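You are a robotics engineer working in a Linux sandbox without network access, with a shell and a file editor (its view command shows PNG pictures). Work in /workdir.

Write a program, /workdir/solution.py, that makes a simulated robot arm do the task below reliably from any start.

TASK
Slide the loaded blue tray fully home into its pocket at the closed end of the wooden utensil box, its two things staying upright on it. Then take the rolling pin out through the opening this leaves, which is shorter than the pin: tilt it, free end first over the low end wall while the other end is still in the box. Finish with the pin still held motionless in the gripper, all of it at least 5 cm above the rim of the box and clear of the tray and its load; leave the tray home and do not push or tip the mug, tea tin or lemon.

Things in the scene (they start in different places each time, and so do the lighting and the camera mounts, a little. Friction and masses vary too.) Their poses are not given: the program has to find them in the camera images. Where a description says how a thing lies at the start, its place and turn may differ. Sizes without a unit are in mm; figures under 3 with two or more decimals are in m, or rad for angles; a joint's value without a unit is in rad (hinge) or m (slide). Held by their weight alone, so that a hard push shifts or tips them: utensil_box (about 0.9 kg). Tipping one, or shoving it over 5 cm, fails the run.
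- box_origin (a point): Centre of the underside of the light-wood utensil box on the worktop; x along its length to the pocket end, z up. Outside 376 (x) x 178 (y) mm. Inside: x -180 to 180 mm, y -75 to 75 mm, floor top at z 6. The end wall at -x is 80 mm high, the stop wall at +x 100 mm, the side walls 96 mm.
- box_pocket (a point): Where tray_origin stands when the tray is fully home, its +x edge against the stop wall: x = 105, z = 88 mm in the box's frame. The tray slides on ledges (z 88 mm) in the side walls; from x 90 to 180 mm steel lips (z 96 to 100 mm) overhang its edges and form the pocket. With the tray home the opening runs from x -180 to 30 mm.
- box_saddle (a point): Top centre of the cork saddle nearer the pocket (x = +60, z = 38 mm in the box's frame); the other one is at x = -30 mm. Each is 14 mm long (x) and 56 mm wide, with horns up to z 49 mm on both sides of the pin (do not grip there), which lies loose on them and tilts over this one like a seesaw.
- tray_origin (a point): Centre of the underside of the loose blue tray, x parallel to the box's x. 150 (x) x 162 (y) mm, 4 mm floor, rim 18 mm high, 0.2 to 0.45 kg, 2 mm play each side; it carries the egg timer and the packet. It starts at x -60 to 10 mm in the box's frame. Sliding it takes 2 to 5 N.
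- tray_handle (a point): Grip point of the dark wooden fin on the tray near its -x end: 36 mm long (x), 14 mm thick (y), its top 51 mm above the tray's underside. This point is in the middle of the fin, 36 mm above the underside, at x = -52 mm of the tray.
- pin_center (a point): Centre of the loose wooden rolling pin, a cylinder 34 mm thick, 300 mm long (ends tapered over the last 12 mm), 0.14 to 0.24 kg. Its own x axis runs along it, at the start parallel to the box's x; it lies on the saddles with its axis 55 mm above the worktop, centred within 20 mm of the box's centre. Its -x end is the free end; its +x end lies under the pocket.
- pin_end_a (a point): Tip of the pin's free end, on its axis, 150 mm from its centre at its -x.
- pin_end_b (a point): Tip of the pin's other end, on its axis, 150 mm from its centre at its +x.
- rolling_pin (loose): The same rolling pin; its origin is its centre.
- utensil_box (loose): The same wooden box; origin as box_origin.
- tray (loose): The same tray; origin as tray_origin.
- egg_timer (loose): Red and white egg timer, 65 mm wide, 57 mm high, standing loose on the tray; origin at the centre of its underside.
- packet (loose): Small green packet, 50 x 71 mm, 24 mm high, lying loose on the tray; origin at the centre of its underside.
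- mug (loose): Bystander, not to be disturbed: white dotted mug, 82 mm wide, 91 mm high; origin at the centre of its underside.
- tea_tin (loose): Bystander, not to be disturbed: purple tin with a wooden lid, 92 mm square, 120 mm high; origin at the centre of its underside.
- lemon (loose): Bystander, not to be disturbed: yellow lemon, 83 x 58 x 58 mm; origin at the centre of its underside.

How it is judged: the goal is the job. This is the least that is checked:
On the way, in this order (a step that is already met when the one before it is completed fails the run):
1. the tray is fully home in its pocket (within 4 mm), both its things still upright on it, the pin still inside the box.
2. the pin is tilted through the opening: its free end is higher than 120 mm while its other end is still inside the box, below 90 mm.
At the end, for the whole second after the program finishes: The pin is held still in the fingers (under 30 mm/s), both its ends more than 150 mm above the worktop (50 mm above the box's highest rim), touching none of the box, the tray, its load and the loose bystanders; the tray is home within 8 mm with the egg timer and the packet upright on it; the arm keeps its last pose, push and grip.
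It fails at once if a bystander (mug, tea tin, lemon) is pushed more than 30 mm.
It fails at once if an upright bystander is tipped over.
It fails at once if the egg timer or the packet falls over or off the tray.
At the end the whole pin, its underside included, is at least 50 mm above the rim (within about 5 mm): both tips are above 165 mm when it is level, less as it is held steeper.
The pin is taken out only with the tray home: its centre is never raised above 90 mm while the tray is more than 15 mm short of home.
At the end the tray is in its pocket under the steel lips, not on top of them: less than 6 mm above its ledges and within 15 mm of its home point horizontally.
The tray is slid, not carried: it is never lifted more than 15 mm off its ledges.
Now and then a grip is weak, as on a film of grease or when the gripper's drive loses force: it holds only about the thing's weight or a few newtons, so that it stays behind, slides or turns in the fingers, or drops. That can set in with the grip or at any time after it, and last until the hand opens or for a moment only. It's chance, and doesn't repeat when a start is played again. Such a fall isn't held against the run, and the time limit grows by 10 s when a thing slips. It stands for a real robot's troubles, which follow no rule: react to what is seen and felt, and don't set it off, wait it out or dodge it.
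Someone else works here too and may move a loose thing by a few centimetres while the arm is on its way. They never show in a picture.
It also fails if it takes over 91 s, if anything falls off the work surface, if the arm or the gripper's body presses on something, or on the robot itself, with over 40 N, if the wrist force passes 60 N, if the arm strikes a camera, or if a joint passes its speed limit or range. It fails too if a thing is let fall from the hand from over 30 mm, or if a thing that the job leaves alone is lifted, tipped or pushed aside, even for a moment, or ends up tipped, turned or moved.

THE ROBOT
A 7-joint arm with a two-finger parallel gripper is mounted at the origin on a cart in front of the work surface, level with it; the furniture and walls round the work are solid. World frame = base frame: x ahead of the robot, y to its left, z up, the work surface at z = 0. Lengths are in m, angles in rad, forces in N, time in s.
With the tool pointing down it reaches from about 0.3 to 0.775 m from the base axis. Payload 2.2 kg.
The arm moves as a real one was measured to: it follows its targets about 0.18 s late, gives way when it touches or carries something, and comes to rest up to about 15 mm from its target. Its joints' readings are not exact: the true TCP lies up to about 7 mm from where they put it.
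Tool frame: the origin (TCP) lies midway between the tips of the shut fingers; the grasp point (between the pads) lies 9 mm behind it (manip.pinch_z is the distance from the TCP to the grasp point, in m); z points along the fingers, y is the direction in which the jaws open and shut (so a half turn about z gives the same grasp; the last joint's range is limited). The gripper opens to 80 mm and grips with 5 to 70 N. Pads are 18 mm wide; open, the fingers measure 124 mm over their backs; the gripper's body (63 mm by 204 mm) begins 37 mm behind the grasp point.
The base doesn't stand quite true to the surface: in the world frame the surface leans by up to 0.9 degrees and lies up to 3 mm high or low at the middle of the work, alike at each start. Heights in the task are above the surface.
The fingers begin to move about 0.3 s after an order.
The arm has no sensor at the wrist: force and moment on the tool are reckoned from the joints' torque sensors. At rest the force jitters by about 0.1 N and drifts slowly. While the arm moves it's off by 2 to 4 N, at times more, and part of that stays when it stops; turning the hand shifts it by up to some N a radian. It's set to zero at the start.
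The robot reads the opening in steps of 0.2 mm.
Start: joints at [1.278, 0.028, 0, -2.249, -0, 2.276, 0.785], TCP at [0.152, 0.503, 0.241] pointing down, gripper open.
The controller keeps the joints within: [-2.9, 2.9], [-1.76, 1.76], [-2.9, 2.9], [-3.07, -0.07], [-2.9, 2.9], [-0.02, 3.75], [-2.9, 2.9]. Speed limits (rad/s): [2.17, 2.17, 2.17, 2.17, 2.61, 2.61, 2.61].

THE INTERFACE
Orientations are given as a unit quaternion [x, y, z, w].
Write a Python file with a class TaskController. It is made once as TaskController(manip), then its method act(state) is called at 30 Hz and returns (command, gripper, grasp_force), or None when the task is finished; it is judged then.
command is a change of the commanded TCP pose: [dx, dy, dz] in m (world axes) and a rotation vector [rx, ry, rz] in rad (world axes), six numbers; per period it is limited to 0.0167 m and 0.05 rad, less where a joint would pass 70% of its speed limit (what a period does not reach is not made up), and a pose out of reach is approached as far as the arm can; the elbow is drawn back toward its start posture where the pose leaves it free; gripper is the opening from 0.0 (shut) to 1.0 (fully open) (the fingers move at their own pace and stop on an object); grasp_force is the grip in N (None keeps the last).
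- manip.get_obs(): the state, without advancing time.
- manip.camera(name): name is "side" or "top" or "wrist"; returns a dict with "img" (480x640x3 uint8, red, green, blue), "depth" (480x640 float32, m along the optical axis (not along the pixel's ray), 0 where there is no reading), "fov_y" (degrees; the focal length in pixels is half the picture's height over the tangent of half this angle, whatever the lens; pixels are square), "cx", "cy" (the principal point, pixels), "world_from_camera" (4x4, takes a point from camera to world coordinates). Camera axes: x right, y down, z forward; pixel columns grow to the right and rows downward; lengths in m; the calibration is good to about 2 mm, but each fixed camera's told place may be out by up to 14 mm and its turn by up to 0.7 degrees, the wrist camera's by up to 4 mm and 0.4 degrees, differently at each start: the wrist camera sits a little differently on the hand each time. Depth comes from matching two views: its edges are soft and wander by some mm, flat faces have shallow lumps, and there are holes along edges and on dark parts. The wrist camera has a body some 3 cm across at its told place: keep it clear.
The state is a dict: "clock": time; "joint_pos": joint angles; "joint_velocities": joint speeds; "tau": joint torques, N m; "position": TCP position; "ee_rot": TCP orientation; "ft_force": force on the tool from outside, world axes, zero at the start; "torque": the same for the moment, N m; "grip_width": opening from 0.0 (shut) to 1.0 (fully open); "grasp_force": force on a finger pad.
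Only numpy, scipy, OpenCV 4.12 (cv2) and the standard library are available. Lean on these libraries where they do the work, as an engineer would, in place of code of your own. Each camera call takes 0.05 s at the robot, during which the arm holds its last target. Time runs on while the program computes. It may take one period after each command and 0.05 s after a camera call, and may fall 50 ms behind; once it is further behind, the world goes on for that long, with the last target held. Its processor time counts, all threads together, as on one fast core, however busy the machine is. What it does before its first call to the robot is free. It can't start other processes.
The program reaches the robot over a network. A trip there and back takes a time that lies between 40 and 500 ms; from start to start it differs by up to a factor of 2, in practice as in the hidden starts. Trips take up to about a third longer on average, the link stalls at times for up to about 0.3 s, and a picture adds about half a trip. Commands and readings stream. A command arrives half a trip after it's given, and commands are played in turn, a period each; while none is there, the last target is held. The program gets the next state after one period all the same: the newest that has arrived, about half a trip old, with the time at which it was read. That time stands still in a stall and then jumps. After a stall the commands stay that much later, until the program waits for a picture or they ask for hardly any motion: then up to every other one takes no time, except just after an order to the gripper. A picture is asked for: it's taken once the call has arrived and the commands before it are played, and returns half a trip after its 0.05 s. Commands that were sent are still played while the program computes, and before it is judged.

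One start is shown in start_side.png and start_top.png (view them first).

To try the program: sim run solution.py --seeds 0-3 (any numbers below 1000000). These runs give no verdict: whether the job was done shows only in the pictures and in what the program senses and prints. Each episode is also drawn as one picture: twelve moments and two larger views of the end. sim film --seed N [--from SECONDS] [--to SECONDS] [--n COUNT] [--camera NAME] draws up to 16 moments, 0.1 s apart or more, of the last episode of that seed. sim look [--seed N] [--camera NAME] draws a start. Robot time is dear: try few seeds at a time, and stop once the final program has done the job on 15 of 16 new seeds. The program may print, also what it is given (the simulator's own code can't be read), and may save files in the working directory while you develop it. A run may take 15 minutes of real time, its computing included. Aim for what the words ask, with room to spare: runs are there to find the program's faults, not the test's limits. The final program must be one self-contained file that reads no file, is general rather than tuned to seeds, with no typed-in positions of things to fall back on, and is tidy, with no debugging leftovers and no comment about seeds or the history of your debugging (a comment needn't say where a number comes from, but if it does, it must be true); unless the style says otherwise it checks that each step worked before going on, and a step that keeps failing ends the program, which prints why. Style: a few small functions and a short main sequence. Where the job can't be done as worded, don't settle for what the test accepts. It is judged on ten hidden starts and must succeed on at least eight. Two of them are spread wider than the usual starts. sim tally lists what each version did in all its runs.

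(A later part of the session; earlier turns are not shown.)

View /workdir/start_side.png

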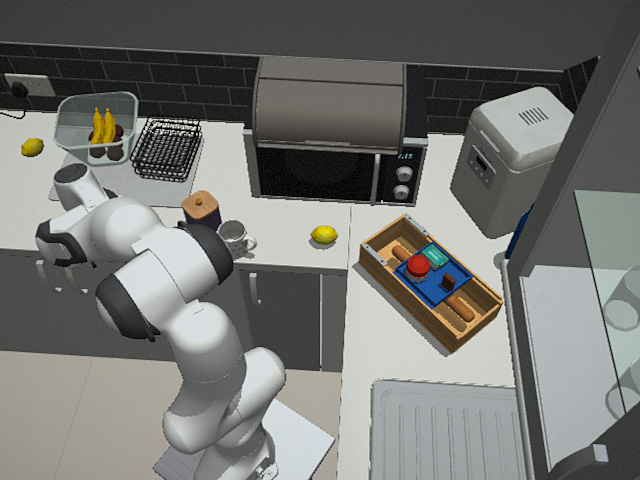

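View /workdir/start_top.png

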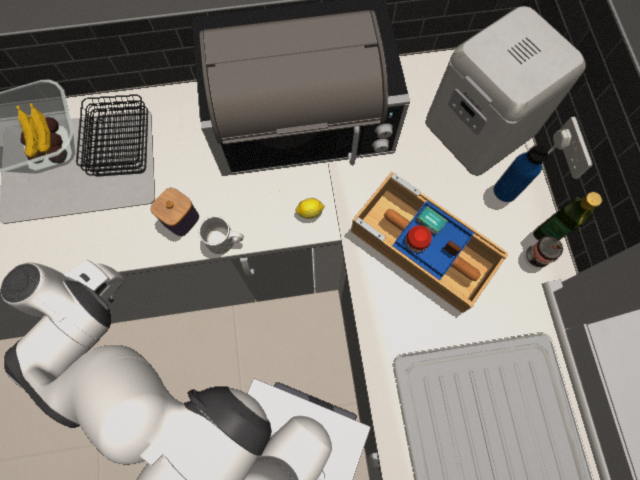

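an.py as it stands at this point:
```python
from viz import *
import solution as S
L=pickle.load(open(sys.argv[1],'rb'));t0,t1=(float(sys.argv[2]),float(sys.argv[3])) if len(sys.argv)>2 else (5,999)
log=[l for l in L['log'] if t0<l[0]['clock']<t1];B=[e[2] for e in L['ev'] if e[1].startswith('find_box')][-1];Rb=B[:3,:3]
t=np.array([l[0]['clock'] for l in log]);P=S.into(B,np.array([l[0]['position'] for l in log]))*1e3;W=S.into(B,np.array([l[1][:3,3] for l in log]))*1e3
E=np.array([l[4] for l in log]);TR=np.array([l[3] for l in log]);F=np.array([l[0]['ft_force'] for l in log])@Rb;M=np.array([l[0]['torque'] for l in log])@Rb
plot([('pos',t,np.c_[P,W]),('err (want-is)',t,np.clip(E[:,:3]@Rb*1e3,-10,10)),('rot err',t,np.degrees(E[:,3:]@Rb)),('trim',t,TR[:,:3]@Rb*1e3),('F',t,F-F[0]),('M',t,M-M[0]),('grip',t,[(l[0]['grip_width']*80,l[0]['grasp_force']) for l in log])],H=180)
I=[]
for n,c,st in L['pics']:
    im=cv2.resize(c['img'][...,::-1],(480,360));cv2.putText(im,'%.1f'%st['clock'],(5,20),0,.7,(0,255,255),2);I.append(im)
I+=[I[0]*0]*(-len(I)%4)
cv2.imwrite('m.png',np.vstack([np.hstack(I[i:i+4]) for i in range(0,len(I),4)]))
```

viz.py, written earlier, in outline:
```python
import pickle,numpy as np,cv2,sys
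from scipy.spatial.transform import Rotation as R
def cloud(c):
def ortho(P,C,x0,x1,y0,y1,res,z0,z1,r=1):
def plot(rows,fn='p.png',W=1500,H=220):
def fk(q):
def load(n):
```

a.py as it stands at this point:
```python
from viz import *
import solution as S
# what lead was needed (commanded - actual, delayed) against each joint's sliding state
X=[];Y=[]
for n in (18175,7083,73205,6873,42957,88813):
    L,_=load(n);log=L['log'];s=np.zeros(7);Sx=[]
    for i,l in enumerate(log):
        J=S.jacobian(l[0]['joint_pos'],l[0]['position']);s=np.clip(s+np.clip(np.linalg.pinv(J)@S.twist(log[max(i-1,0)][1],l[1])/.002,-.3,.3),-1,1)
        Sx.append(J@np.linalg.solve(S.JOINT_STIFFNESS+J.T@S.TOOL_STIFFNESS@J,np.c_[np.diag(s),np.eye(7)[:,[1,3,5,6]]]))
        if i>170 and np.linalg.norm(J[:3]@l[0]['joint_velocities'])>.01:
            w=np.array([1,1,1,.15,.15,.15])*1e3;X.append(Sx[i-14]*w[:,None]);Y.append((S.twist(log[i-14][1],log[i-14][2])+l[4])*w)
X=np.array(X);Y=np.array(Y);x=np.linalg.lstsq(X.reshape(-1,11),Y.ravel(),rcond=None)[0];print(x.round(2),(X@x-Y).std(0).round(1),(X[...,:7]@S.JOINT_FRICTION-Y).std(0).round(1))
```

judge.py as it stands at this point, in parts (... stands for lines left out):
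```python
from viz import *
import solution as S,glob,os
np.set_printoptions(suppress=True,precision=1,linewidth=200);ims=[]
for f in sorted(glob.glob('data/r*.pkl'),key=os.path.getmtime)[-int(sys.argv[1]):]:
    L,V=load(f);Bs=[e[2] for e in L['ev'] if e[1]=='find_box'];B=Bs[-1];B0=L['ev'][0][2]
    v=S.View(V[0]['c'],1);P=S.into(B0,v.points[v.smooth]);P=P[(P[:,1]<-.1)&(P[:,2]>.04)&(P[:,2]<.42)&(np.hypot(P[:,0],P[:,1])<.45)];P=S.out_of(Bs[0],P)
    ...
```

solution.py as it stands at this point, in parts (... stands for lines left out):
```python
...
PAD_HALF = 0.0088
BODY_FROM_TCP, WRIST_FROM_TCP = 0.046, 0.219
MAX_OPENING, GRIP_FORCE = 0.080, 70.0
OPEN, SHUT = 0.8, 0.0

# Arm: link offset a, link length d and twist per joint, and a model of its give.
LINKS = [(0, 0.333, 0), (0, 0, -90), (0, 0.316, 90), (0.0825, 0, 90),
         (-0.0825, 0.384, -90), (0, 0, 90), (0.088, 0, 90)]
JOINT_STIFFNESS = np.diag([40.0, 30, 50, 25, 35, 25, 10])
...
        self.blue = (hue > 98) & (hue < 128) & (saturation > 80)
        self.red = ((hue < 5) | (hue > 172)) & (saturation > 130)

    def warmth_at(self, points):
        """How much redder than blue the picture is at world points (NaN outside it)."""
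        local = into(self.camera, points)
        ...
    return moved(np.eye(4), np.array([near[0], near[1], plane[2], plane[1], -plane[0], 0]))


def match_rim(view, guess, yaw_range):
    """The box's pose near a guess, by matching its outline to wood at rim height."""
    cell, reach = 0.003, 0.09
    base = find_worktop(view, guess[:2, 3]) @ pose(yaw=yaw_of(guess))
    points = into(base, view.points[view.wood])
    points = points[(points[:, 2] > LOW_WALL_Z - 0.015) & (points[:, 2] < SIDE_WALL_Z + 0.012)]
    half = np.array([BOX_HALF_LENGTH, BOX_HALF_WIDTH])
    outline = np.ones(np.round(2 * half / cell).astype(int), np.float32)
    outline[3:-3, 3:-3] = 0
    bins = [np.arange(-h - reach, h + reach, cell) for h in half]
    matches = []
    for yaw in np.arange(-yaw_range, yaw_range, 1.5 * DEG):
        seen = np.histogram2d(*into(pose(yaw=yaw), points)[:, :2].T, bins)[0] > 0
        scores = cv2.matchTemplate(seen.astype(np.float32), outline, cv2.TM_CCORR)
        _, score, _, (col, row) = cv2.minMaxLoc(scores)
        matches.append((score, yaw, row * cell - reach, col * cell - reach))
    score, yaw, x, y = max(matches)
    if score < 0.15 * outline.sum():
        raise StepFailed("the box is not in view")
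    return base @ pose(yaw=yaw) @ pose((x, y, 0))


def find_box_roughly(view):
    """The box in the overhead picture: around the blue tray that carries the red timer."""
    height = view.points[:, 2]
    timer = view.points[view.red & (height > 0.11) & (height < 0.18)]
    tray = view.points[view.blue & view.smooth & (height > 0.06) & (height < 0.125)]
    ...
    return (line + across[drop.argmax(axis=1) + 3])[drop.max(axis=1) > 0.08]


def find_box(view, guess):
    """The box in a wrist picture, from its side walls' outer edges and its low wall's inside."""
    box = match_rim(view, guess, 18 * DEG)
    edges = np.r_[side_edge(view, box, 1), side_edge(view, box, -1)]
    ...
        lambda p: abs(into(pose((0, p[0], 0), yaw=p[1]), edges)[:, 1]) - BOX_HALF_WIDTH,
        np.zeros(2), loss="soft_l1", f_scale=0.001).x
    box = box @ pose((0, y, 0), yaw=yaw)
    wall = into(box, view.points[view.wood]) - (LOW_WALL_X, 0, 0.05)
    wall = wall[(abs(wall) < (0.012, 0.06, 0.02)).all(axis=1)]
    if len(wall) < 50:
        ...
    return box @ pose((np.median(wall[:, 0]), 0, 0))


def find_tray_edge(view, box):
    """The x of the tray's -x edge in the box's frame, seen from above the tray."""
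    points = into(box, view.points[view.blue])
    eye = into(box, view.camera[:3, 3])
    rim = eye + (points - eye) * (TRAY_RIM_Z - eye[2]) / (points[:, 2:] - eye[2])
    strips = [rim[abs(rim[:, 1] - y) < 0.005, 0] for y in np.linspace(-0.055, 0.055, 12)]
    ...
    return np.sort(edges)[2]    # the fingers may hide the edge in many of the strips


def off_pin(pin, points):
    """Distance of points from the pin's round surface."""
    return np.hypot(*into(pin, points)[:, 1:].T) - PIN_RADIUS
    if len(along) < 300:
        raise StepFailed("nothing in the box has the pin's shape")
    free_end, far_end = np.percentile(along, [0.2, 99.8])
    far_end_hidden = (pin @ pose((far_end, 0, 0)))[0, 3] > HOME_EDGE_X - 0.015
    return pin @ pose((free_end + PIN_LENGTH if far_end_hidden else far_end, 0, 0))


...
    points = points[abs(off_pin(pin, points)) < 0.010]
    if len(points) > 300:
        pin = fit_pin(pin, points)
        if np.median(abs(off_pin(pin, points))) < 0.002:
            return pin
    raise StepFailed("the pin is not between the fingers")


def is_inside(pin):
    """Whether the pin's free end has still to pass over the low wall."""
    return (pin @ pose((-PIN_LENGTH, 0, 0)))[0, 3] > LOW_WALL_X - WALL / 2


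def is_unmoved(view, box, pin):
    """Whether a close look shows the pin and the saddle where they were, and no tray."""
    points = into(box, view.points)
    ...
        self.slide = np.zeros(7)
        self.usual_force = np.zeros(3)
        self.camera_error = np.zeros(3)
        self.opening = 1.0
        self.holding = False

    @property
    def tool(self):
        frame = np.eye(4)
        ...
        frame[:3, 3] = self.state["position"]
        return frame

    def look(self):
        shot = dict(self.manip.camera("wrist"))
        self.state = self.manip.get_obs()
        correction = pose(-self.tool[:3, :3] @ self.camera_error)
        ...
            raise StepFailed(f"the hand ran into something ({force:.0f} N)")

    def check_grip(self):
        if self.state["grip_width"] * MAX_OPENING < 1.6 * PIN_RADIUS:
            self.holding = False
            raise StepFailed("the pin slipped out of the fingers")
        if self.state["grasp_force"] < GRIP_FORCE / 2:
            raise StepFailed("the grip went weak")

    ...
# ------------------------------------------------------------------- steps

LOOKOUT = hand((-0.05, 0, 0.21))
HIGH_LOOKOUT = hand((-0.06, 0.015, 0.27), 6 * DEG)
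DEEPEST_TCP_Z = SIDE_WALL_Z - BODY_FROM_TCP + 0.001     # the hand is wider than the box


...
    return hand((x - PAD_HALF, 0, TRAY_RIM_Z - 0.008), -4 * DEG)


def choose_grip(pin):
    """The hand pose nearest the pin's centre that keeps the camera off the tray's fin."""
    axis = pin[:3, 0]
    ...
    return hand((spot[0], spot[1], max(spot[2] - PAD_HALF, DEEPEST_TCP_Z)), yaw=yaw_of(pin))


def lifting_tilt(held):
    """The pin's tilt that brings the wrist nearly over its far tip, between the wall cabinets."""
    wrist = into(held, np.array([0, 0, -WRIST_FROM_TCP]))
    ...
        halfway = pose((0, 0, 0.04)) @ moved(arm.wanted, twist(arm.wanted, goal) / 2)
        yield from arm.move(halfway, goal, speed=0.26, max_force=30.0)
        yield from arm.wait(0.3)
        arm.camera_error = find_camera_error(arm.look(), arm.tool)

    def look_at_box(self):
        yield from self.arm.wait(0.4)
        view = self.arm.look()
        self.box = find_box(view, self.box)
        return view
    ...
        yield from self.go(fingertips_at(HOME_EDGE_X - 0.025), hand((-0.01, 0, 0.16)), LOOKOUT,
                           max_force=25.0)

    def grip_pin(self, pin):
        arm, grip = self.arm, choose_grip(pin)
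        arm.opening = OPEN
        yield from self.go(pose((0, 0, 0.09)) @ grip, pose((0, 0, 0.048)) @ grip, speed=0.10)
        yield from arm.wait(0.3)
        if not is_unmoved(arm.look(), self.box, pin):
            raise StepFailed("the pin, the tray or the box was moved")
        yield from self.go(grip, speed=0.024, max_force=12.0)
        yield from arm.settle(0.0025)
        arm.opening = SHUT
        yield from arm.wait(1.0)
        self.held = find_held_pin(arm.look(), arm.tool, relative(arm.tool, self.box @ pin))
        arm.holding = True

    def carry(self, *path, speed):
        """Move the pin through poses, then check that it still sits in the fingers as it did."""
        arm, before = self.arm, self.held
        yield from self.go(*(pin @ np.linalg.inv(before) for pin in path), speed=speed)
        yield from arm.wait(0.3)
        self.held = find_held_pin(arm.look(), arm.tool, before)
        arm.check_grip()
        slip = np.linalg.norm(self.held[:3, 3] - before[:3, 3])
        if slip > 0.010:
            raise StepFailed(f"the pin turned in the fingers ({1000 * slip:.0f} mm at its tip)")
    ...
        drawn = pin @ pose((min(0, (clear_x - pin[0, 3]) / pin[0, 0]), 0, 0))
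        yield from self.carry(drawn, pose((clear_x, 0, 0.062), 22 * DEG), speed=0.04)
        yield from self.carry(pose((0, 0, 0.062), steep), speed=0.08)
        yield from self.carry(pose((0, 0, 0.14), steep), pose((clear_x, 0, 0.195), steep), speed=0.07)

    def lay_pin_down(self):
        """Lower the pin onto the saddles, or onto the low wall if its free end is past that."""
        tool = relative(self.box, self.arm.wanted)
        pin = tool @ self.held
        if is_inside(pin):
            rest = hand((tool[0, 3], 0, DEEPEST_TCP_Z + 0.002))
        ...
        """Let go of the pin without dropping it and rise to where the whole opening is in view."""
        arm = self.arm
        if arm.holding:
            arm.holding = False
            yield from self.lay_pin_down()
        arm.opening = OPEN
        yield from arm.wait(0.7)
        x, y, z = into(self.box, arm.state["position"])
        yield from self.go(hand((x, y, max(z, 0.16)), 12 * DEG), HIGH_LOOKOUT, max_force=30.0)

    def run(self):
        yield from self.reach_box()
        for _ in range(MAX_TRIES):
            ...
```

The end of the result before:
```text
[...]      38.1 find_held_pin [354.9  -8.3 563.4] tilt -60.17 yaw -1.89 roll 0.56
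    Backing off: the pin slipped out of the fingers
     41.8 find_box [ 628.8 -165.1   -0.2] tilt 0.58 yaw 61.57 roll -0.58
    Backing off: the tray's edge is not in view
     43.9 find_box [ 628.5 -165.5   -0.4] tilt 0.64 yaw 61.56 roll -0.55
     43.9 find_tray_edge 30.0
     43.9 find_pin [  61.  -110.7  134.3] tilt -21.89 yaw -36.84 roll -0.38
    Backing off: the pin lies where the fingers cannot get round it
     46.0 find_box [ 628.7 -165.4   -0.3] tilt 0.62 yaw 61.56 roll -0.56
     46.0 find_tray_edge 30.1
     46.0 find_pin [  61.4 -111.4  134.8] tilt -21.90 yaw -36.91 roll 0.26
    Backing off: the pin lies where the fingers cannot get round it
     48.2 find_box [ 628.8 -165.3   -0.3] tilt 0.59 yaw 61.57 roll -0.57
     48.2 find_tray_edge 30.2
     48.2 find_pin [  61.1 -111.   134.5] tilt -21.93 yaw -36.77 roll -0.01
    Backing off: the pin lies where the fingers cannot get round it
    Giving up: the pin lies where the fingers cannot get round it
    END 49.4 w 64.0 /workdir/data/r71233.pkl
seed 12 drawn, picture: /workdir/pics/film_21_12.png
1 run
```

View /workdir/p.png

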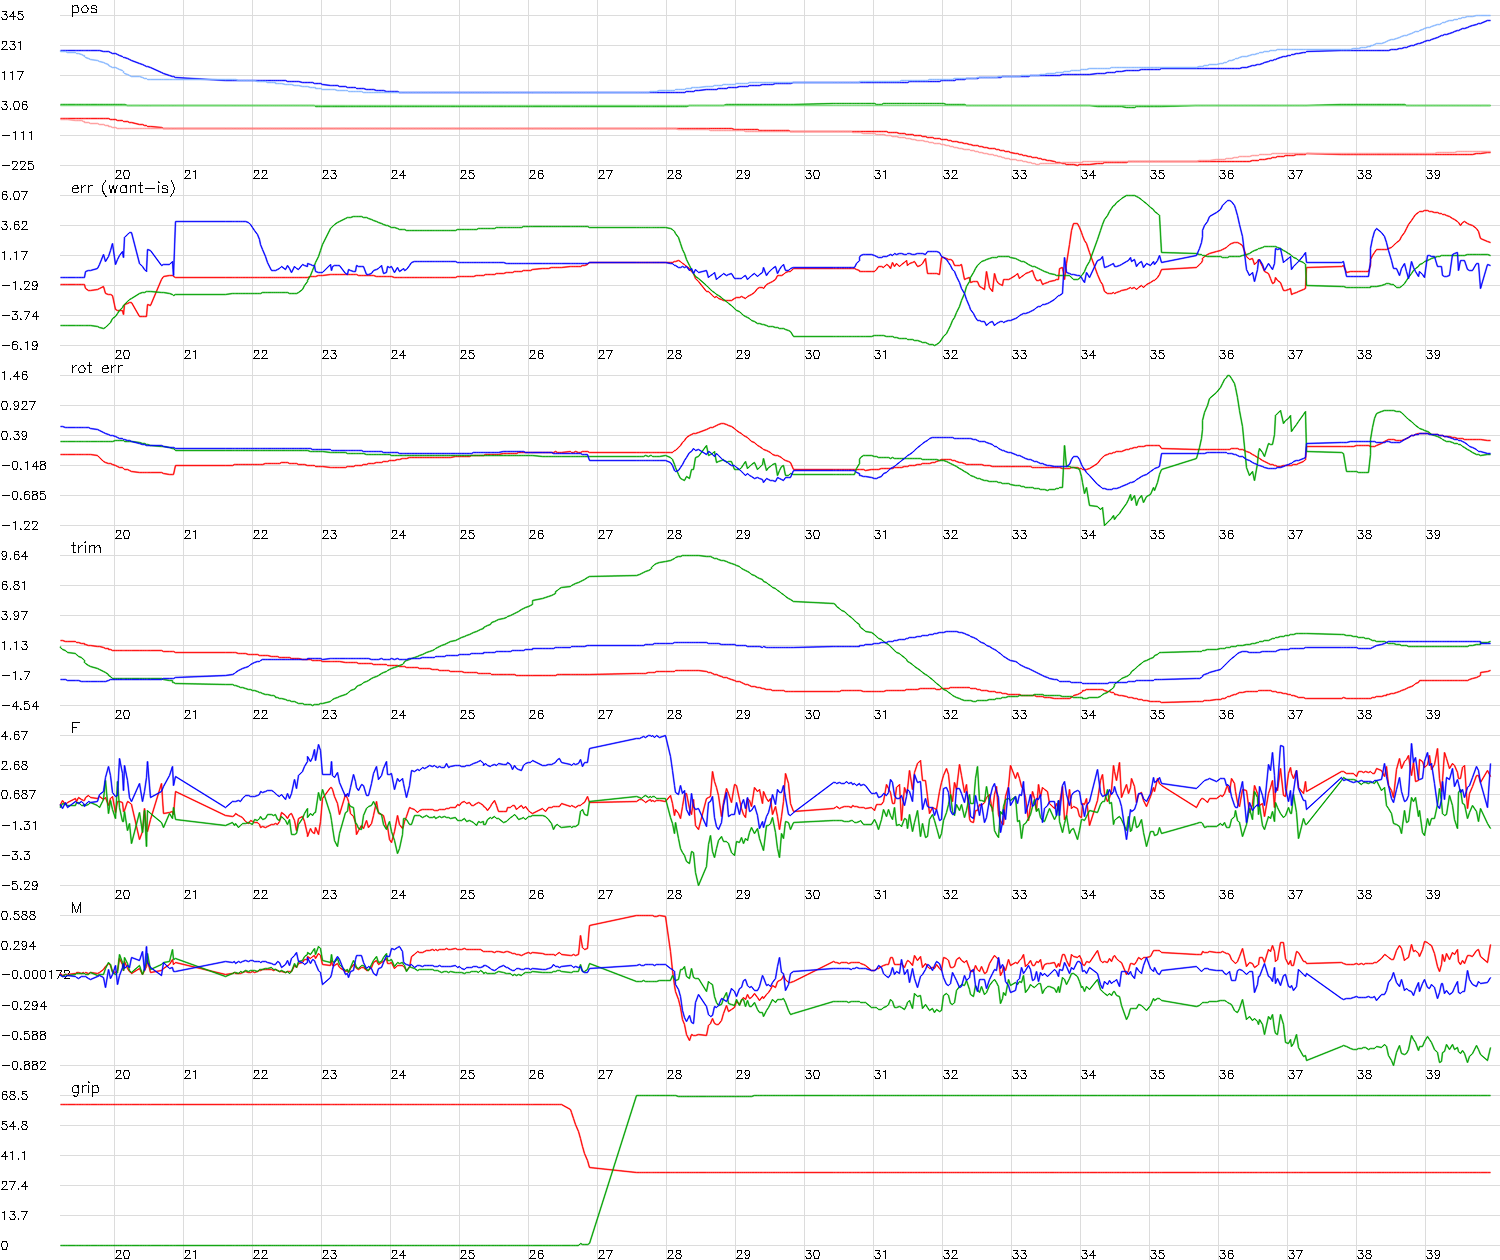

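```bash
cd /workdir; sim film --seed 10 --from 34 --to 46 --n 16 --camera side; cp $(ls -t pics/*|head -1) f1.png; sim film --seed 12 --from 36.6 --to 42 --n 12 --camera side;cp $(ls -t pics/*|head -1) f2.png; python3 an.py data/r92877.pkl 33 47
```

View /workdir/f1.png

View /workdir/f2.png

View /workdir/p.png

View /workdir/m.png

```text
picture: /workdir/pics/part_0_10.png
picture: /workdir/pics/part_1_12.png
```

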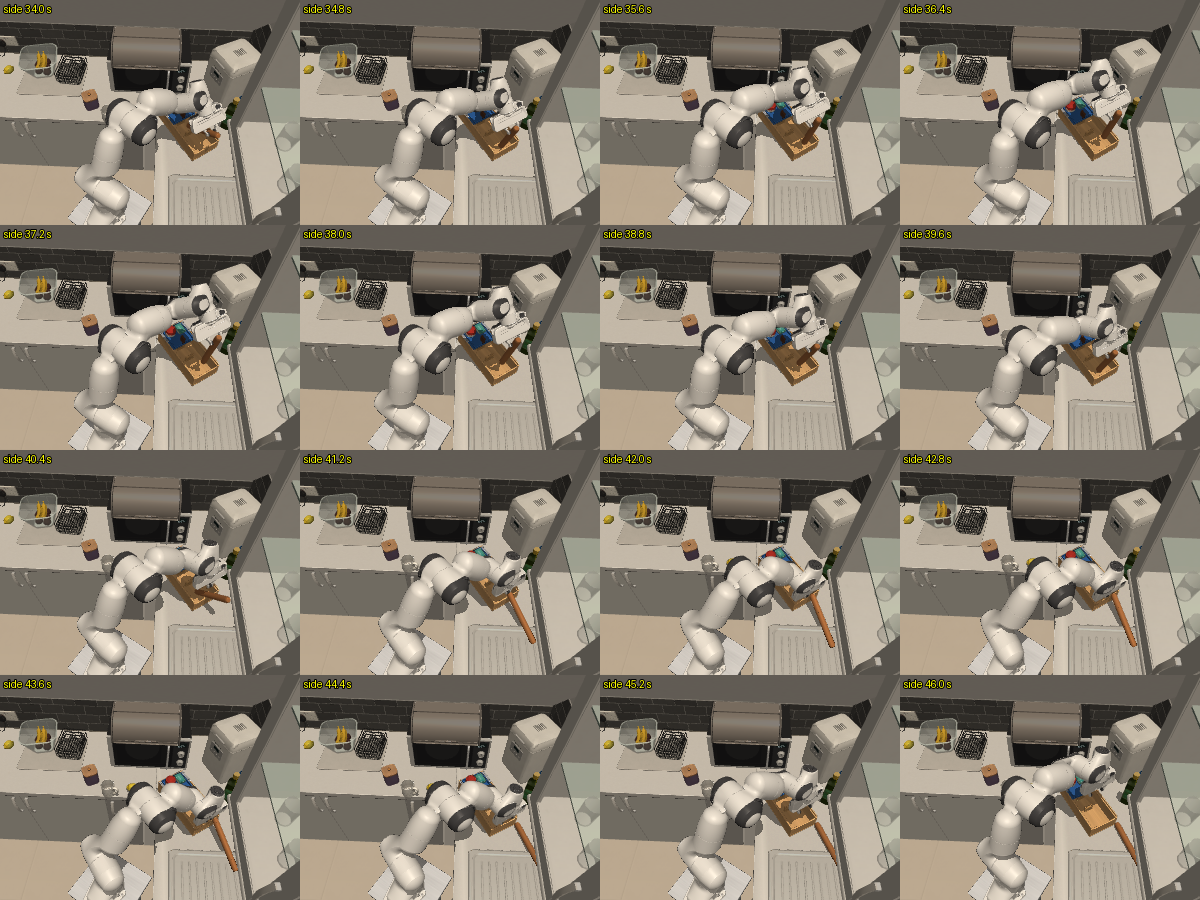

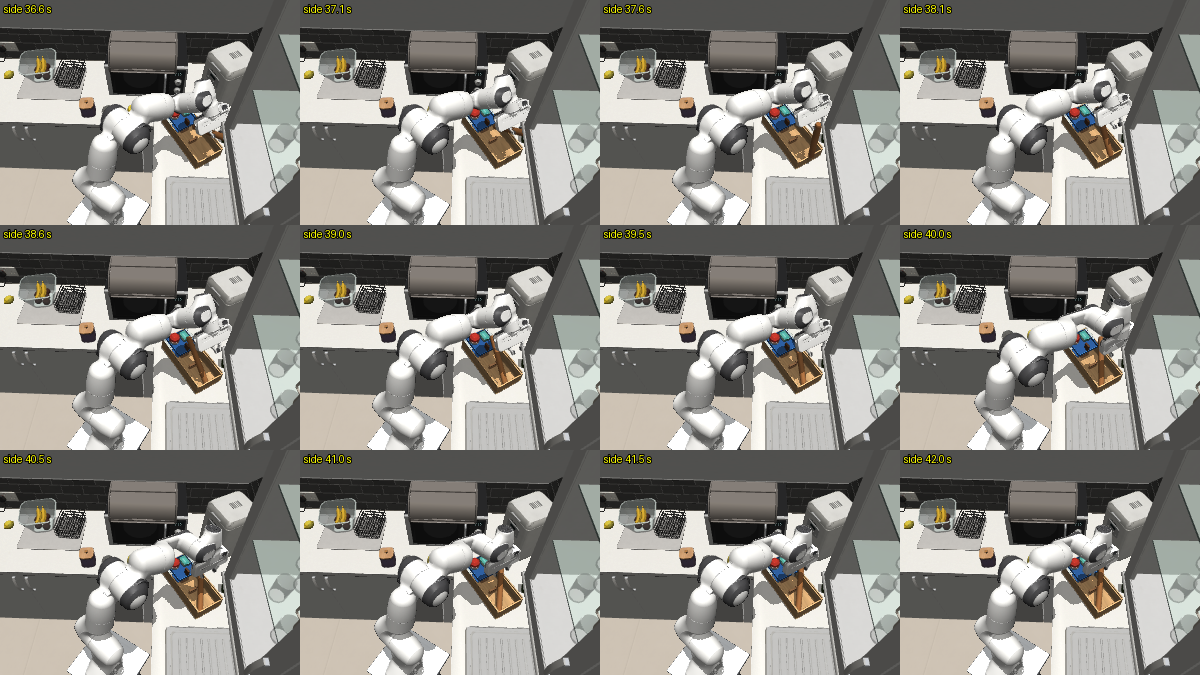

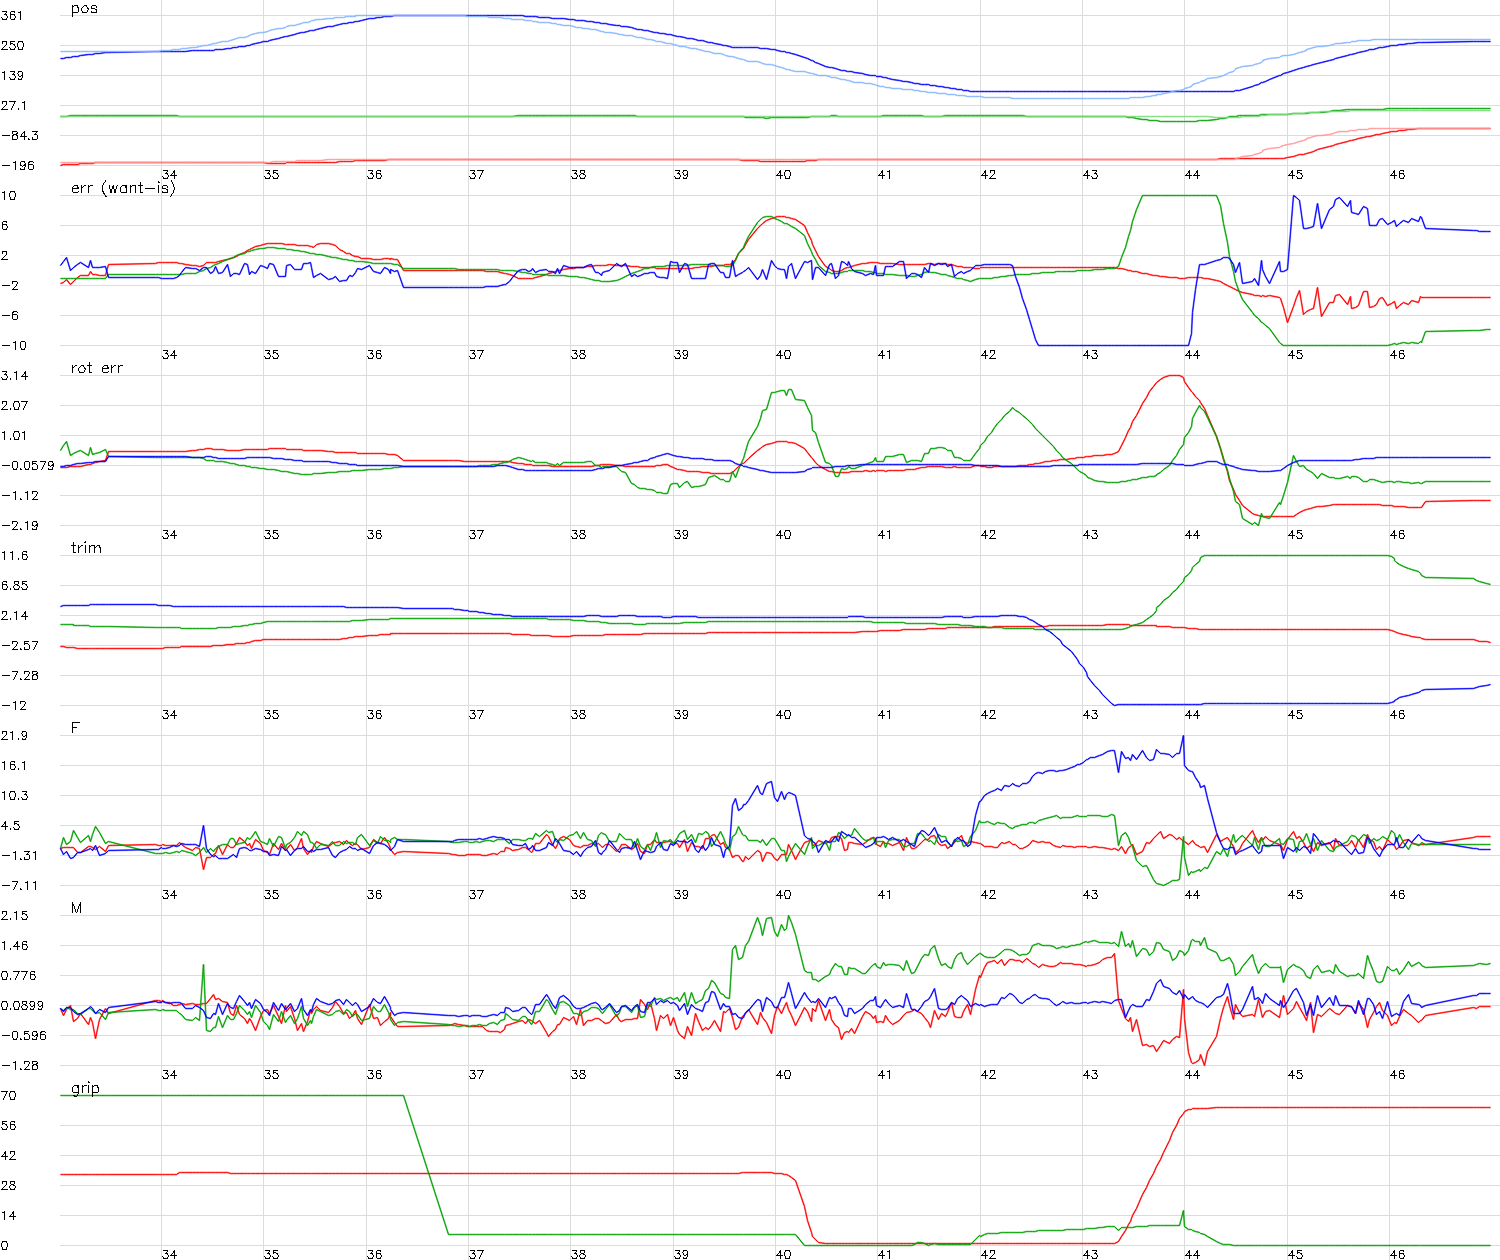

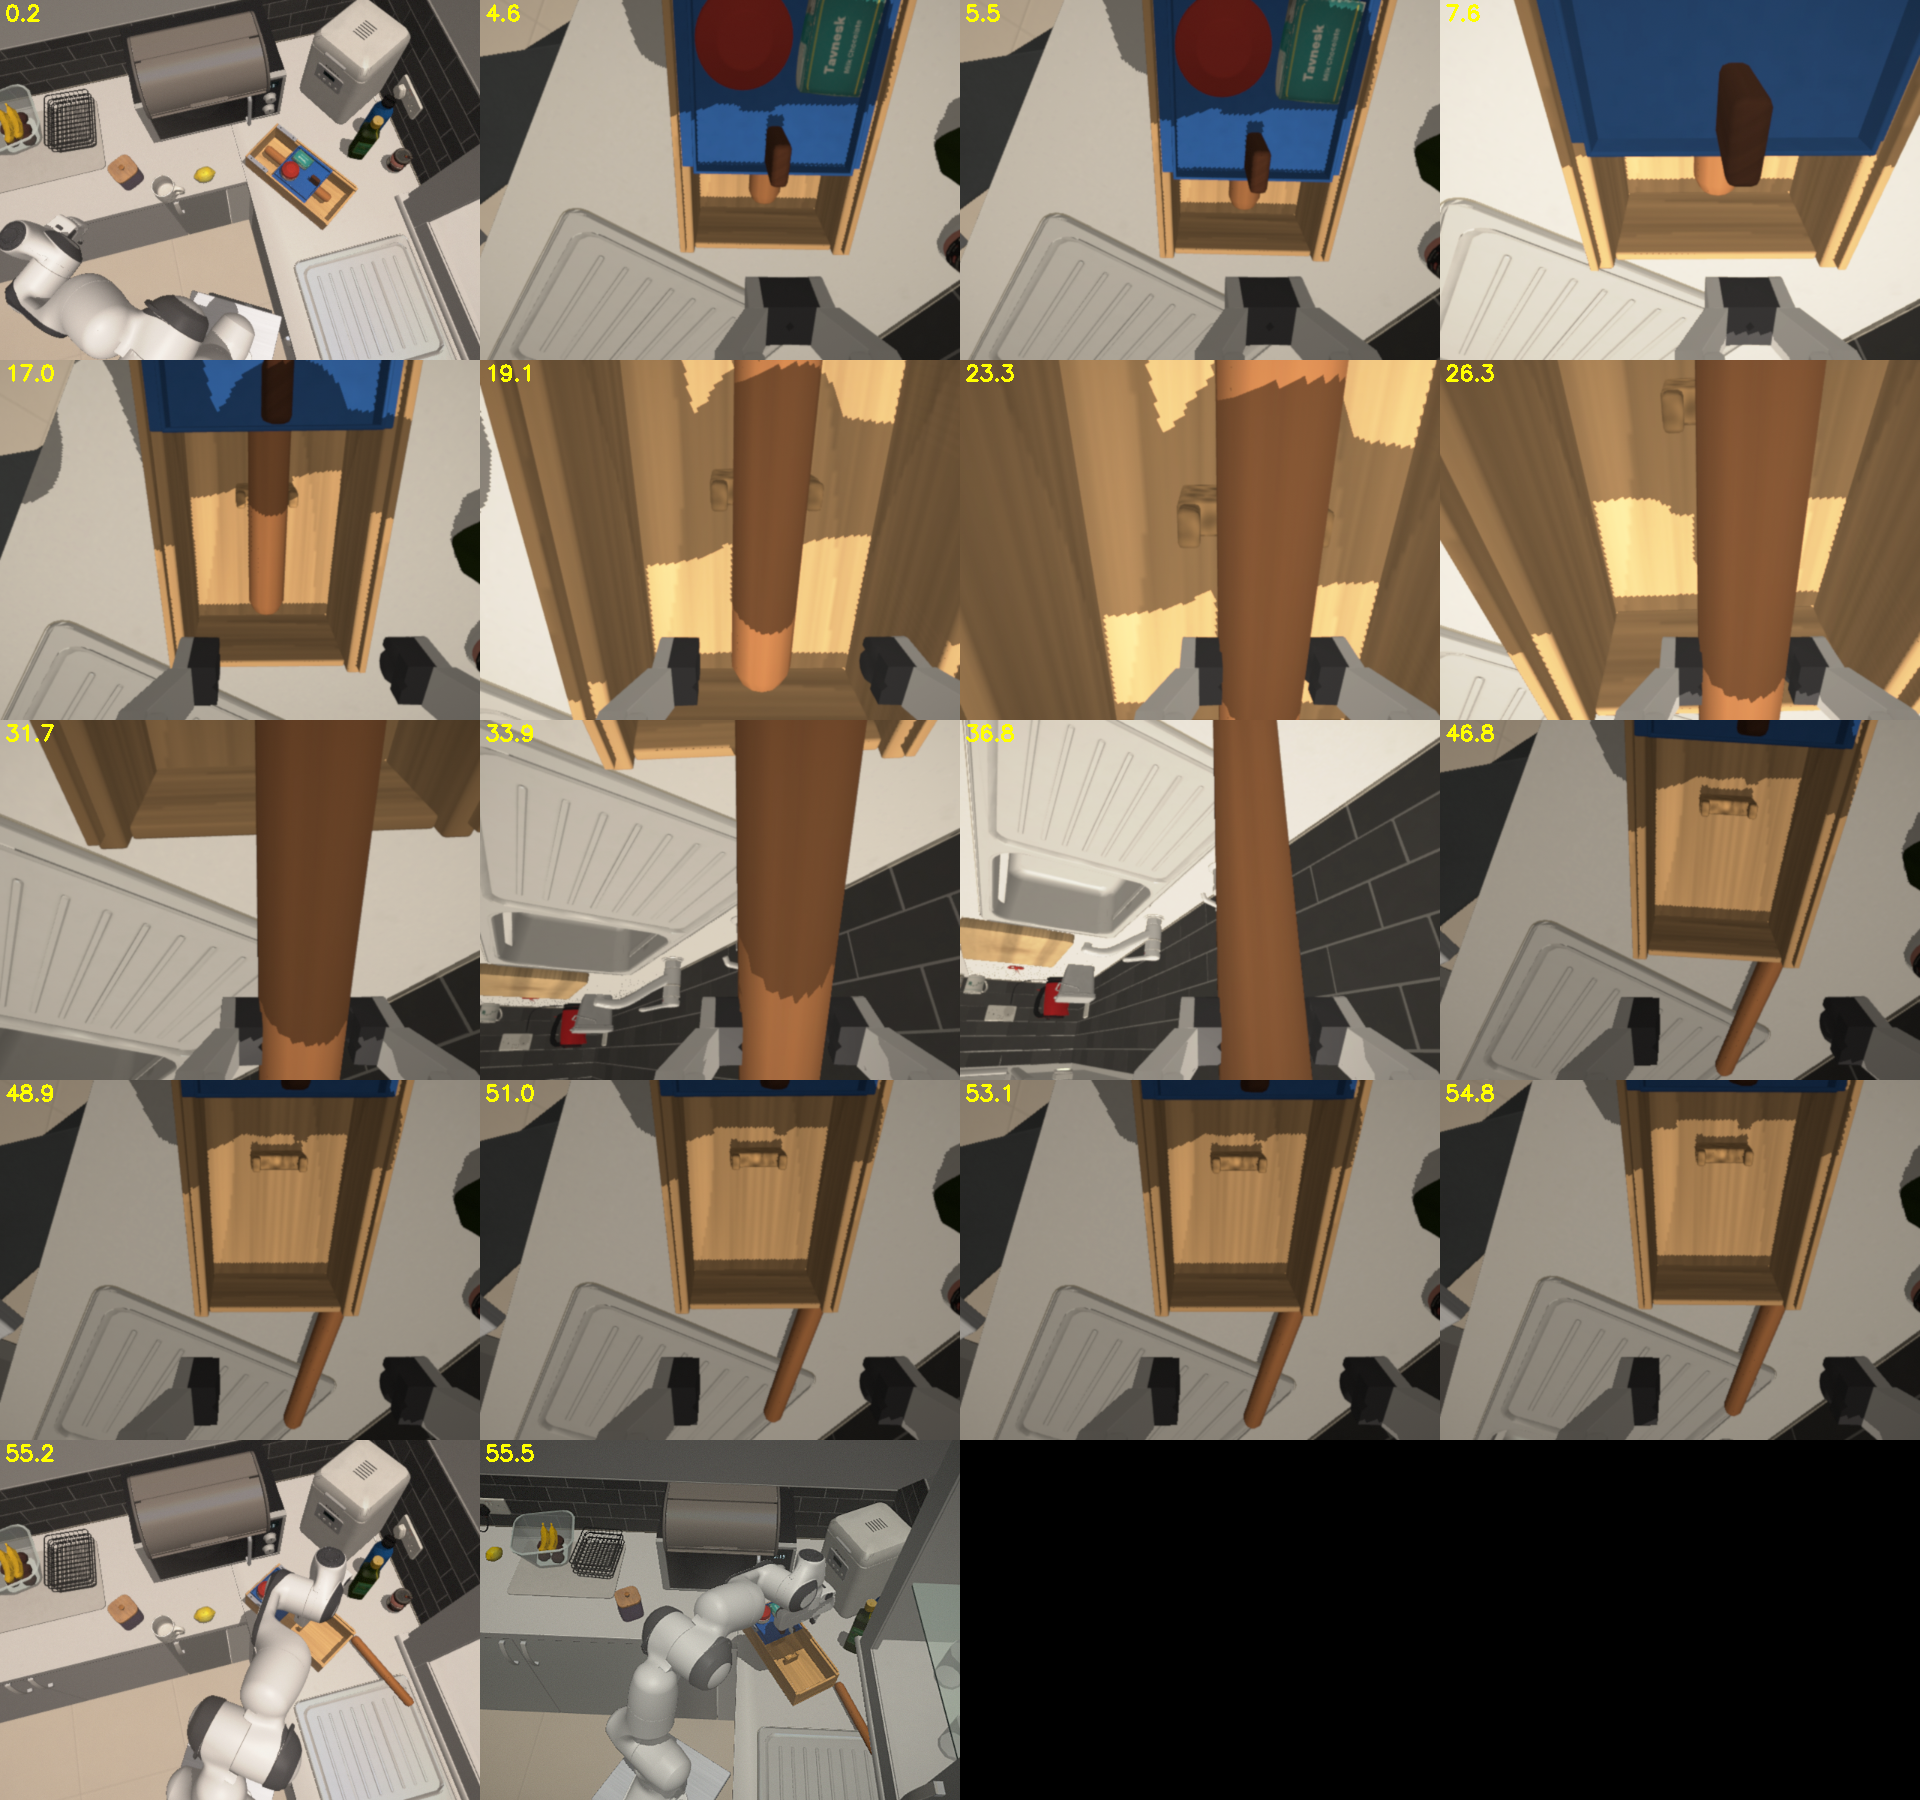

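```bash
cd /workdir; python3 - <<'E'
s=open('solution.py').read()
def sub(a,b,new):
    global s
    i=s.index(a);j=s.index(b,i);s=s[:i]+new+s[j:]
def rep(a,b):
    global s
    assert a in s,a
    s=s.replace(a,b)
rep('''    def warmth_at(''','''    def sight_lines(self, chosen, frame, height):
        """Where the lines of sight to the chosen points cross a height in a frame."""
        eye = into(frame, self.camera[:3, 3])
        rays = into(frame, self.points[chosen]) - eye
        return eye + rays * (height - eye[2]) / rays[:, 2:]

    def warmth_at(''')
sub("    points = into(box, view.points[view.blue])\n    eye","    strips =","    rim = view.sight_lines(view.blue, box, TRAY_RIM_Z)\n")
sub("def match_rim","def find_box_roughly",'''def match_rim(view, guess, yaw_range):
    """The box's pose near a guess: its outline lies on wood at rim height, not on bare worktop."""
    cell, reach = 0.003, 0.09
    base = find_worktop(view, guess[:2, 3]) @ pose(yaw=yaw_of(guess))
    points = into(base, view.points)
    rim = points[view.wood & (abs(points[:, 2] - 0.086) < 0.022)]
    bare = view.sight_lines(~view.wood & (abs(points[:, 2]) < 0.003), base, LOW_WALL_Z)[::3]
    half = np.array([BOX_HALF_LENGTH, BOX_HALF_WIDTH])
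    outline = np.ones(np.round(2 * half / cell).astype(int), np.float32)
    outline[3:-3, 3:-3] = 0
    bins = [np.arange(-h - reach, h + reach, cell) for h in half]
    matches = []
    for yaw in np.arange(-yaw_range, yaw_range, 1.5 * DEG):
        on_rim, on_bare = (np.histogram2d(*into(pose(yaw=yaw), kind)[:, :2].T, bins)[0] > 0
                           for kind in (rim, bare))
        scores = cv2.matchTemplate(on_rim.astype(np.float32) - on_bare, outline, cv2.TM_CCORR)
        _, score, _, (col, row) = cv2.minMaxLoc(scores)
        matches.append((score, yaw, row * cell - reach, col * cell - reach))
    score, yaw, x, y = max(matches)
    if score < 0.1 * outline.sum():
        raise StepFailed("the box is not in view")
    return base @ pose(yaw=yaw) @ pose((x, y, 0))


''')
sub("    wall = into(box, view.points[view.wood])","def find_tray_edge",'''    return box @ pose((low_end_offset(view, box), 0, 0))


''')
rep('''def find_box(view, guess):
    """The box in a wrist picture, from its side walls' outer edges and its low wall's inside."""''','''def low_end_offset(view, box):
    """How far along x the low end is from where the box's pose puts it."""
    points = into(box, view.points[view.wood])
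    x, y, z = points.T
    inner_face = (abs(points - (LOW_WALL_X, 0, 0.05)) < (0.012, 0.06, 0.02)).all(axis=1)
    if inner_face.sum() > 150:
        return np.median(x[inner_face]) - LOW_WALL_X
    # The tray hides the low wall: use the ends of the side walls.
    ends = (abs(np.c_[x + BOX_HALF_LENGTH, abs(y) - 0.082, z - 0.092]) < (0.02, 0.007, 0.007)).all(axis=1)
    if ends.sum() < 10:
        raise StepFailed("the box's low end is not in view")
    return np.percentile(x[ends], 2) + BOX_HALF_LENGTH


def find_box(view, guess):
    """The box in a wrist picture, from its side walls' outer edges and its low end."""''')
rep('''    far_end_hidden = (pin @ pose((far_end, 0, 0)))[0, 3] > HOME_EDGE_X - 0.015
''','''    x, y, _ = along_pin(pin, far_end)
    far_end_hidden = x > HOME_EDGE_X - 0.015 or abs(y) > INNER_HALF_WIDTH - 0.012
''')
rep('''def off_pin(''','''def along_pin(pin, distance):
    return pin[:3, 3] + distance * pin[:3, 0]


def off_pin(''')
rep('''        if np.median(abs(off_pin(pin, points))) < 0.002:
''','''        at_pads = off_pin(pin, np.array([[0, 0, -PAD_HALF]]))[0] < 0
        if at_pads and np.median(abs(off_pin(pin, points))) < 0.002:
''')
rep('''    return (pin @ pose((-PIN_LENGTH, 0, 0)))[0, 3] > LOW_WALL_X - WALL / 2
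''','''    return along_pin(pin, -PIN_LENGTH)[0] > LOW_WALL_X - WALL / 2 and pin[0, 3] > 0.1 > pin[2, 3]
''')
rep('"""Whether the pin\'s free end has still to pass over the low wall."""','"""Whether the pin is deep under the tray, its free end not yet over the low wall."""')
rep("HIGH_LOOKOUT = hand((-0.06, 0.015, 0.27), 6 * DEG)","HIGH_LOOKOUT = hand((-0.05, 0.015, 0.27), 2 * DEG)")
sub("def choose_grip","def lifting_tilt",'''def has_room(grip, obstacles):
    """Whether the open fingers, the hand's body and the camera keep off the obstacle points."""
    points = into(grip, obstacles)
    return all((abs(points - centre) < half).all(axis=1).sum() < 10 for centre, half in HAND_PARTS)


def choose_grip(view, box, pin):
    """The hand pose nearest the pin's centre at which the hand has room."""
    def grip_at(offset):
        x, y, z = along_pin(pin, offset - PIN_LENGTH / 2)
        return hand((x, y, max(z - PAD_HALF, DEEPEST_TCP_Z)), yaw=yaw_of(pin))

    if is_inside(pin):    # the camera must stay behind the tray's fin while the pin is tilted
        grips = [grip_at(min(-0.085, -0.078 - along_pin(pin, -PIN_LENGTH / 2)[0]))]
    else:
        points = into(box, view.points[view.smooth])
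        obstacles = points[off_pin(pin, points) > 0.008]
        grips = map(grip_at, sorted(np.linspace(-0.1, 0.1, 21), key=abs))
        grips = (grip for grip in grips if has_room(grip, obstacles))
    for grip in grips:
        pads_past_axis = into(pin, grip[:3, 3])[2] < 0
        if pads_past_axis and grip[0, 3] > -BOX_HALF_LENGTH - 0.08:
            return grip
    raise StepFailed("the pin lies where the fingers cannot get round it")


''')
rep("OPEN, SHUT = 0.8, 0.0","""OPEN, SHUT = 0.8, 0.0
HAND_PARTS = [((0, 0, -0.021), (0.015, 0.054, 0.025)),      # centre and half sizes, with a margin
              ((0, 0, -0.090), (0.038, 0.110, 0.048)),
              ((0.085, -0.025, -0.092), (0.028, 0.028, 0.028))]""")
rep('''    def grip_pin(self, pin):
        arm, grip = self.arm, choose_grip(pin)
''','''    def grip_pin(self, pin, grip):
        """Go down over the pin, grip it and measure how it sits in the fingers."""
        arm = self.arm
''')
rep('''        yield from arm.settle(0.0025)
        arm.opening = SHUT
        yield from arm.wait(1.0)
''','''        trim = arm.trim
        yield from arm.settle(0.0025)
        arm.opening = SHUT
        yield from arm.wait(1.0)
        arm.trim = trim    # what built up against sticking joints would overshoot once they move
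''')
rep("        arm.holding = True\n","        arm.holding, arm.least_grip = True, GRIP_FORCE / 2\n")
rep("        self.opening = 1.0\n        self.holding = False\n","        self.opening = 1.0\n        self.holding = False\n        self.least_grip = 0.0\n")
rep('''< GRIP_FORCE / 2:''','''< self.least_grip:''')
rep('''        self.held = find_held_pin(arm.look(), arm.tool, before)
        arm.check_grip()
''','''        self.held = find_held_pin(arm.look(), arm.tool, before)
        arm.check_grip()
''')
rep('''    def lay_pin_down(self):
        """Lower the pin onto the saddles, or onto the low wall if its free end is past that."""
        tool = relative(self.box, self.arm.wanted)
''','''    def lift_fallen_pin(self, pin):
        """Lift a pin that fell askew into the opening, keeping its slant."""
        lowest = min(pin[2, 3], along_pin(pin, -PIN_LENGTH)[2])
        inward = max(0, -0.07 - into(self.box, self.arm.state["position"])[0])
        yield from self.carry(pose((0, 0, 0.015)) @ pin, speed=0.03)
        yield from self.carry(pose((0, 0, 0.14 - lowest)) @ pin,
                              pose((inward, 0, FINAL_TIP_Z - lowest)) @ pin, speed=0.06)

    def lay_pin_down(self):
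        """Lower the pin onto the saddles, or onto the low wall if its free end is past that."""
        yield from self.arm.wait(0.2)
        self.held = find_held_pin(self.arm.look(), self.arm.tool, self.held)
        tool = relative(self.box, self.arm.wanted)
''')
rep('''        yield from self.carry(pose((0, 0, 0.14), steep), pose((clear_x, 0, 0.195), steep), speed=0.07)''','''        yield from self.carry(pose((0, 0, 0.14), steep), pose((clear_x, 0, FINAL_TIP_Z), steep),
                              speed=0.07)''')
rep("DEEPEST_TCP_Z = ","FINAL_TIP_Z = 0.195\nDEEPEST_TCP_Z = ")
rep('''            arm.holding = False
            yield from self.lay_pin_down()
        arm.opening = OPEN
        yield from arm.wait(0.7)
''','''            arm.least_grip = 0.0
            try:
                yield from self.lay_pin_down()
            except StepFailed:
                if arm.has_pin:
                    raise
        arm.holding, arm.opening = False, OPEN
        yield from arm.wait(0.7)
        arm.trim = np.zeros(6)
''')
rep('''        if self.state["grip_width"] * MAX_OPENING < 1.6 * PIN_RADIUS:
            self.holding = False
''','''        if not self.has_pin:
''')
rep('''    def look(self):
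''','''    @property
    def has_pin(self):
        return self.state["grip_width"] * MAX_OPENING > 1.6 * PIN_RADIUS

    def look(self):
''')
sub("    def run(self):","class TaskController",'''    def slide_tray_home(self):
        """Push until a picture shows the tray home; gives that picture."""
        view = yield from self.look_at_box()
        while (edge := find_tray_edge(view, self.box)) < HOME_EDGE_X - 0.003:
            if self.pushes == MAX_PUSHES:
                raise StepFailed("the tray will not go home")
            yield from self.get_behind_tray(edge)
            yield from self.push_tray()
            view = yield from self.look_at_box()
        return view

    def run(self):
        yield from self.reach_box()
        for _ in range(MAX_TRIES):
            try:
                view = yield from self.slide_tray_home()
                pin = find_pin(view, self.box)
                yield from self.grip_pin(pin, choose_grip(view, self.box, pin))
                yield from self.lift_fallen_pin(pin) if is_askew(pin) else self.take_pin_out(pin)
                return
            except StepFailed as failure:
                reason = str(failure)
                print(f"Backing off: {reason}")
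                yield from self.back_off()
        raise StepFailed(reason)


''')
rep('''def is_unmoved''','''def is_askew(pin):
    """Whether the pin has fallen so that it no longer points down the box under the tray."""
    under_tray = pin[0, 3] > HOME_EDGE_X - 0.015 and pin[2, 3] < LOW_WALL_Z
    return not under_tray and (tilt_of(pin) < 5 * DEG or abs(yaw_of(pin)) > 15 * DEG)


def is_unmoved''')
rep('''        arm.camera_error = find_camera_error(arm.look(), arm.tool)
''','''        try:
            arm.camera_error = find_camera_error(arm.look(), arm.tool)
        except StepFailed as failure:
            print(f"Using the wrist camera's told place: {failure}")
''')
open('solution.py','w').write(s)
E
cat > a.py <<'E'
from viz import *
import solution as S,glob,time
np.set_printoptions(suppress=True,precision=1,linewidth=200);rng=np.random.default_rng(0)
def d(A,B):r=S.relative(A,B);return np.r_[r[:2,3]*1e3,S.yaw_of(r)/S.DEG]
for f in glob.glob('data/r*.pkl'):
    L,V=load(f);t=time.time();o=[d(L['ev'][0][2],S.find_box_roughly(S.View(V[0]['c'],1))),'%.1fs'%(time.time()-t)]
    for w in [w for w in V if 'find_box' in w['ev']][:2]:
        B=w['ev']['find_box'];G=B@S.pose((*rng.uniform(-.05,.05,2),0),yaw=rng.uniform(-.2,.2))
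        o.append(d(B,S.find_box(S.View(w['c'],2),G)))
        c=dict(w['c']);P=S.into(B,cloud(c));c['depth']=c['depth']*~((P[...,0]<-.14)&(P[...,0]>-.22)&(abs(P[...,1])<.076))
        o.append(d(B,S.find_box(S.View(c,2),G)))
    print(f,*o)
    for w in [w for w in V if 'find_pin' in w['ev']][1:2]:
        v=S.View(w['c'],2);B=w['ev']['find_box'];p=S.find_pin(v,B)
        try:print('   regrip',p[:3,3]*1e3,S.is_askew(p),S.choose_grip(v,B,p)[:3,3]*1e3)
        except S.StepFailed as e:print('  ',e)
E
python3 a.py
```

```text
data/r6873.pkl [ 0.  3. -0.] 0.3s [-1.6  0.  -0. ] [ 1.5 -0.  -0. ] [-1.5 -1.  -0.5] [ 0.6 -1.  -0.5]
data/r91111.pkl [-0.  0.  0.] 0.3s [ 0. -0.  0.] [ 3. -0.  0.] [-0.   0.1  0.1] [2.5 0.1 0.1]
   regrip [62.   1.  31.9] False [-82.8  -2.9  62. ]
data/r92877.pkl [ 0.  0. -0.] 0.3s [-0. -0. -0.] [ 4.5 -0.  -0. ] [ 0.2 -0.4 -0.2] [ 1.3 -0.4 -0.2]
   the pin lies where the fingers cannot get round it
data/r71233.pkl [-0.  0. -0.] 0.3s [ 0.  0. -0.] [ 2.6  0.  -0. ] [ 0. -0. -0.] [ 2.6 -0.  -0. ]
   regrip [  61.  -110.7  134.3] True [-57.8 -21.7  65.8]
data/r7083.pkl [-0.  0.  0.] 0.3s [-1.6  0.  -0. ] [ 2.1  0.  -0. ] [-2.3 -0.2 -0.2] [-0.6 -0.3 -0.3]
data/r88813.pkl [-0.  0. -0.] 0.3s [-1.4  0.   0. ] [2.4 0.  0. ] [-1.8  0.  -0. ] [ 0.7 -0.1 -0.1]
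data/r46202.pkl [ 0.  0. -0.] 0.3s [0. 0. 0.] [2.4 0.  0. ] [0.  0.1 0. ] [3.2 0.1 0. ]
data/r93728.pkl [-0.  0. -0.] 0.3s [-0. -0. -0.] [ 2.5 -0.  -0. ] [-0.1  0.3  0.1] [1.7 0.3 0.1]
data/r42957.pkl [ 0. -0. -0.] 0.3s [-1. -0.  0.] [-0.2 -0.   0. ] [-1.6 -2.4 -1.1] [ 1.  -2.  -0.9]
data/r73205.pkl [-0.  0.  0.] 0.3s [-1.1  0.   0. ] [1.9 0.  0. ] [-1.2  0.   0. ] [0.6 0.1 0. ]
data/r18175.pkl [-0. -0. -0.] 0.3s [-1.  0.  0.] [2. 0. 0.] [-1.2  0.1  0. ] [1.2 0.1 0. ]
data/r77305.pkl [-0.  0.  0.] 0.4s [0.1 0.  0. ] [2.4 0.1 0.1] [ 0.1 -0.2 -0.1] [ 4.  -0.2 -0.1]
data/r37698.pkl [0.1 1.7 1.5] 0.3s [ 0.  0. -0.] [ 3.2  0.  -0. ] [ 0.1 -0.1 -0. ] [ 2.1 -0.1 -0. ]
```

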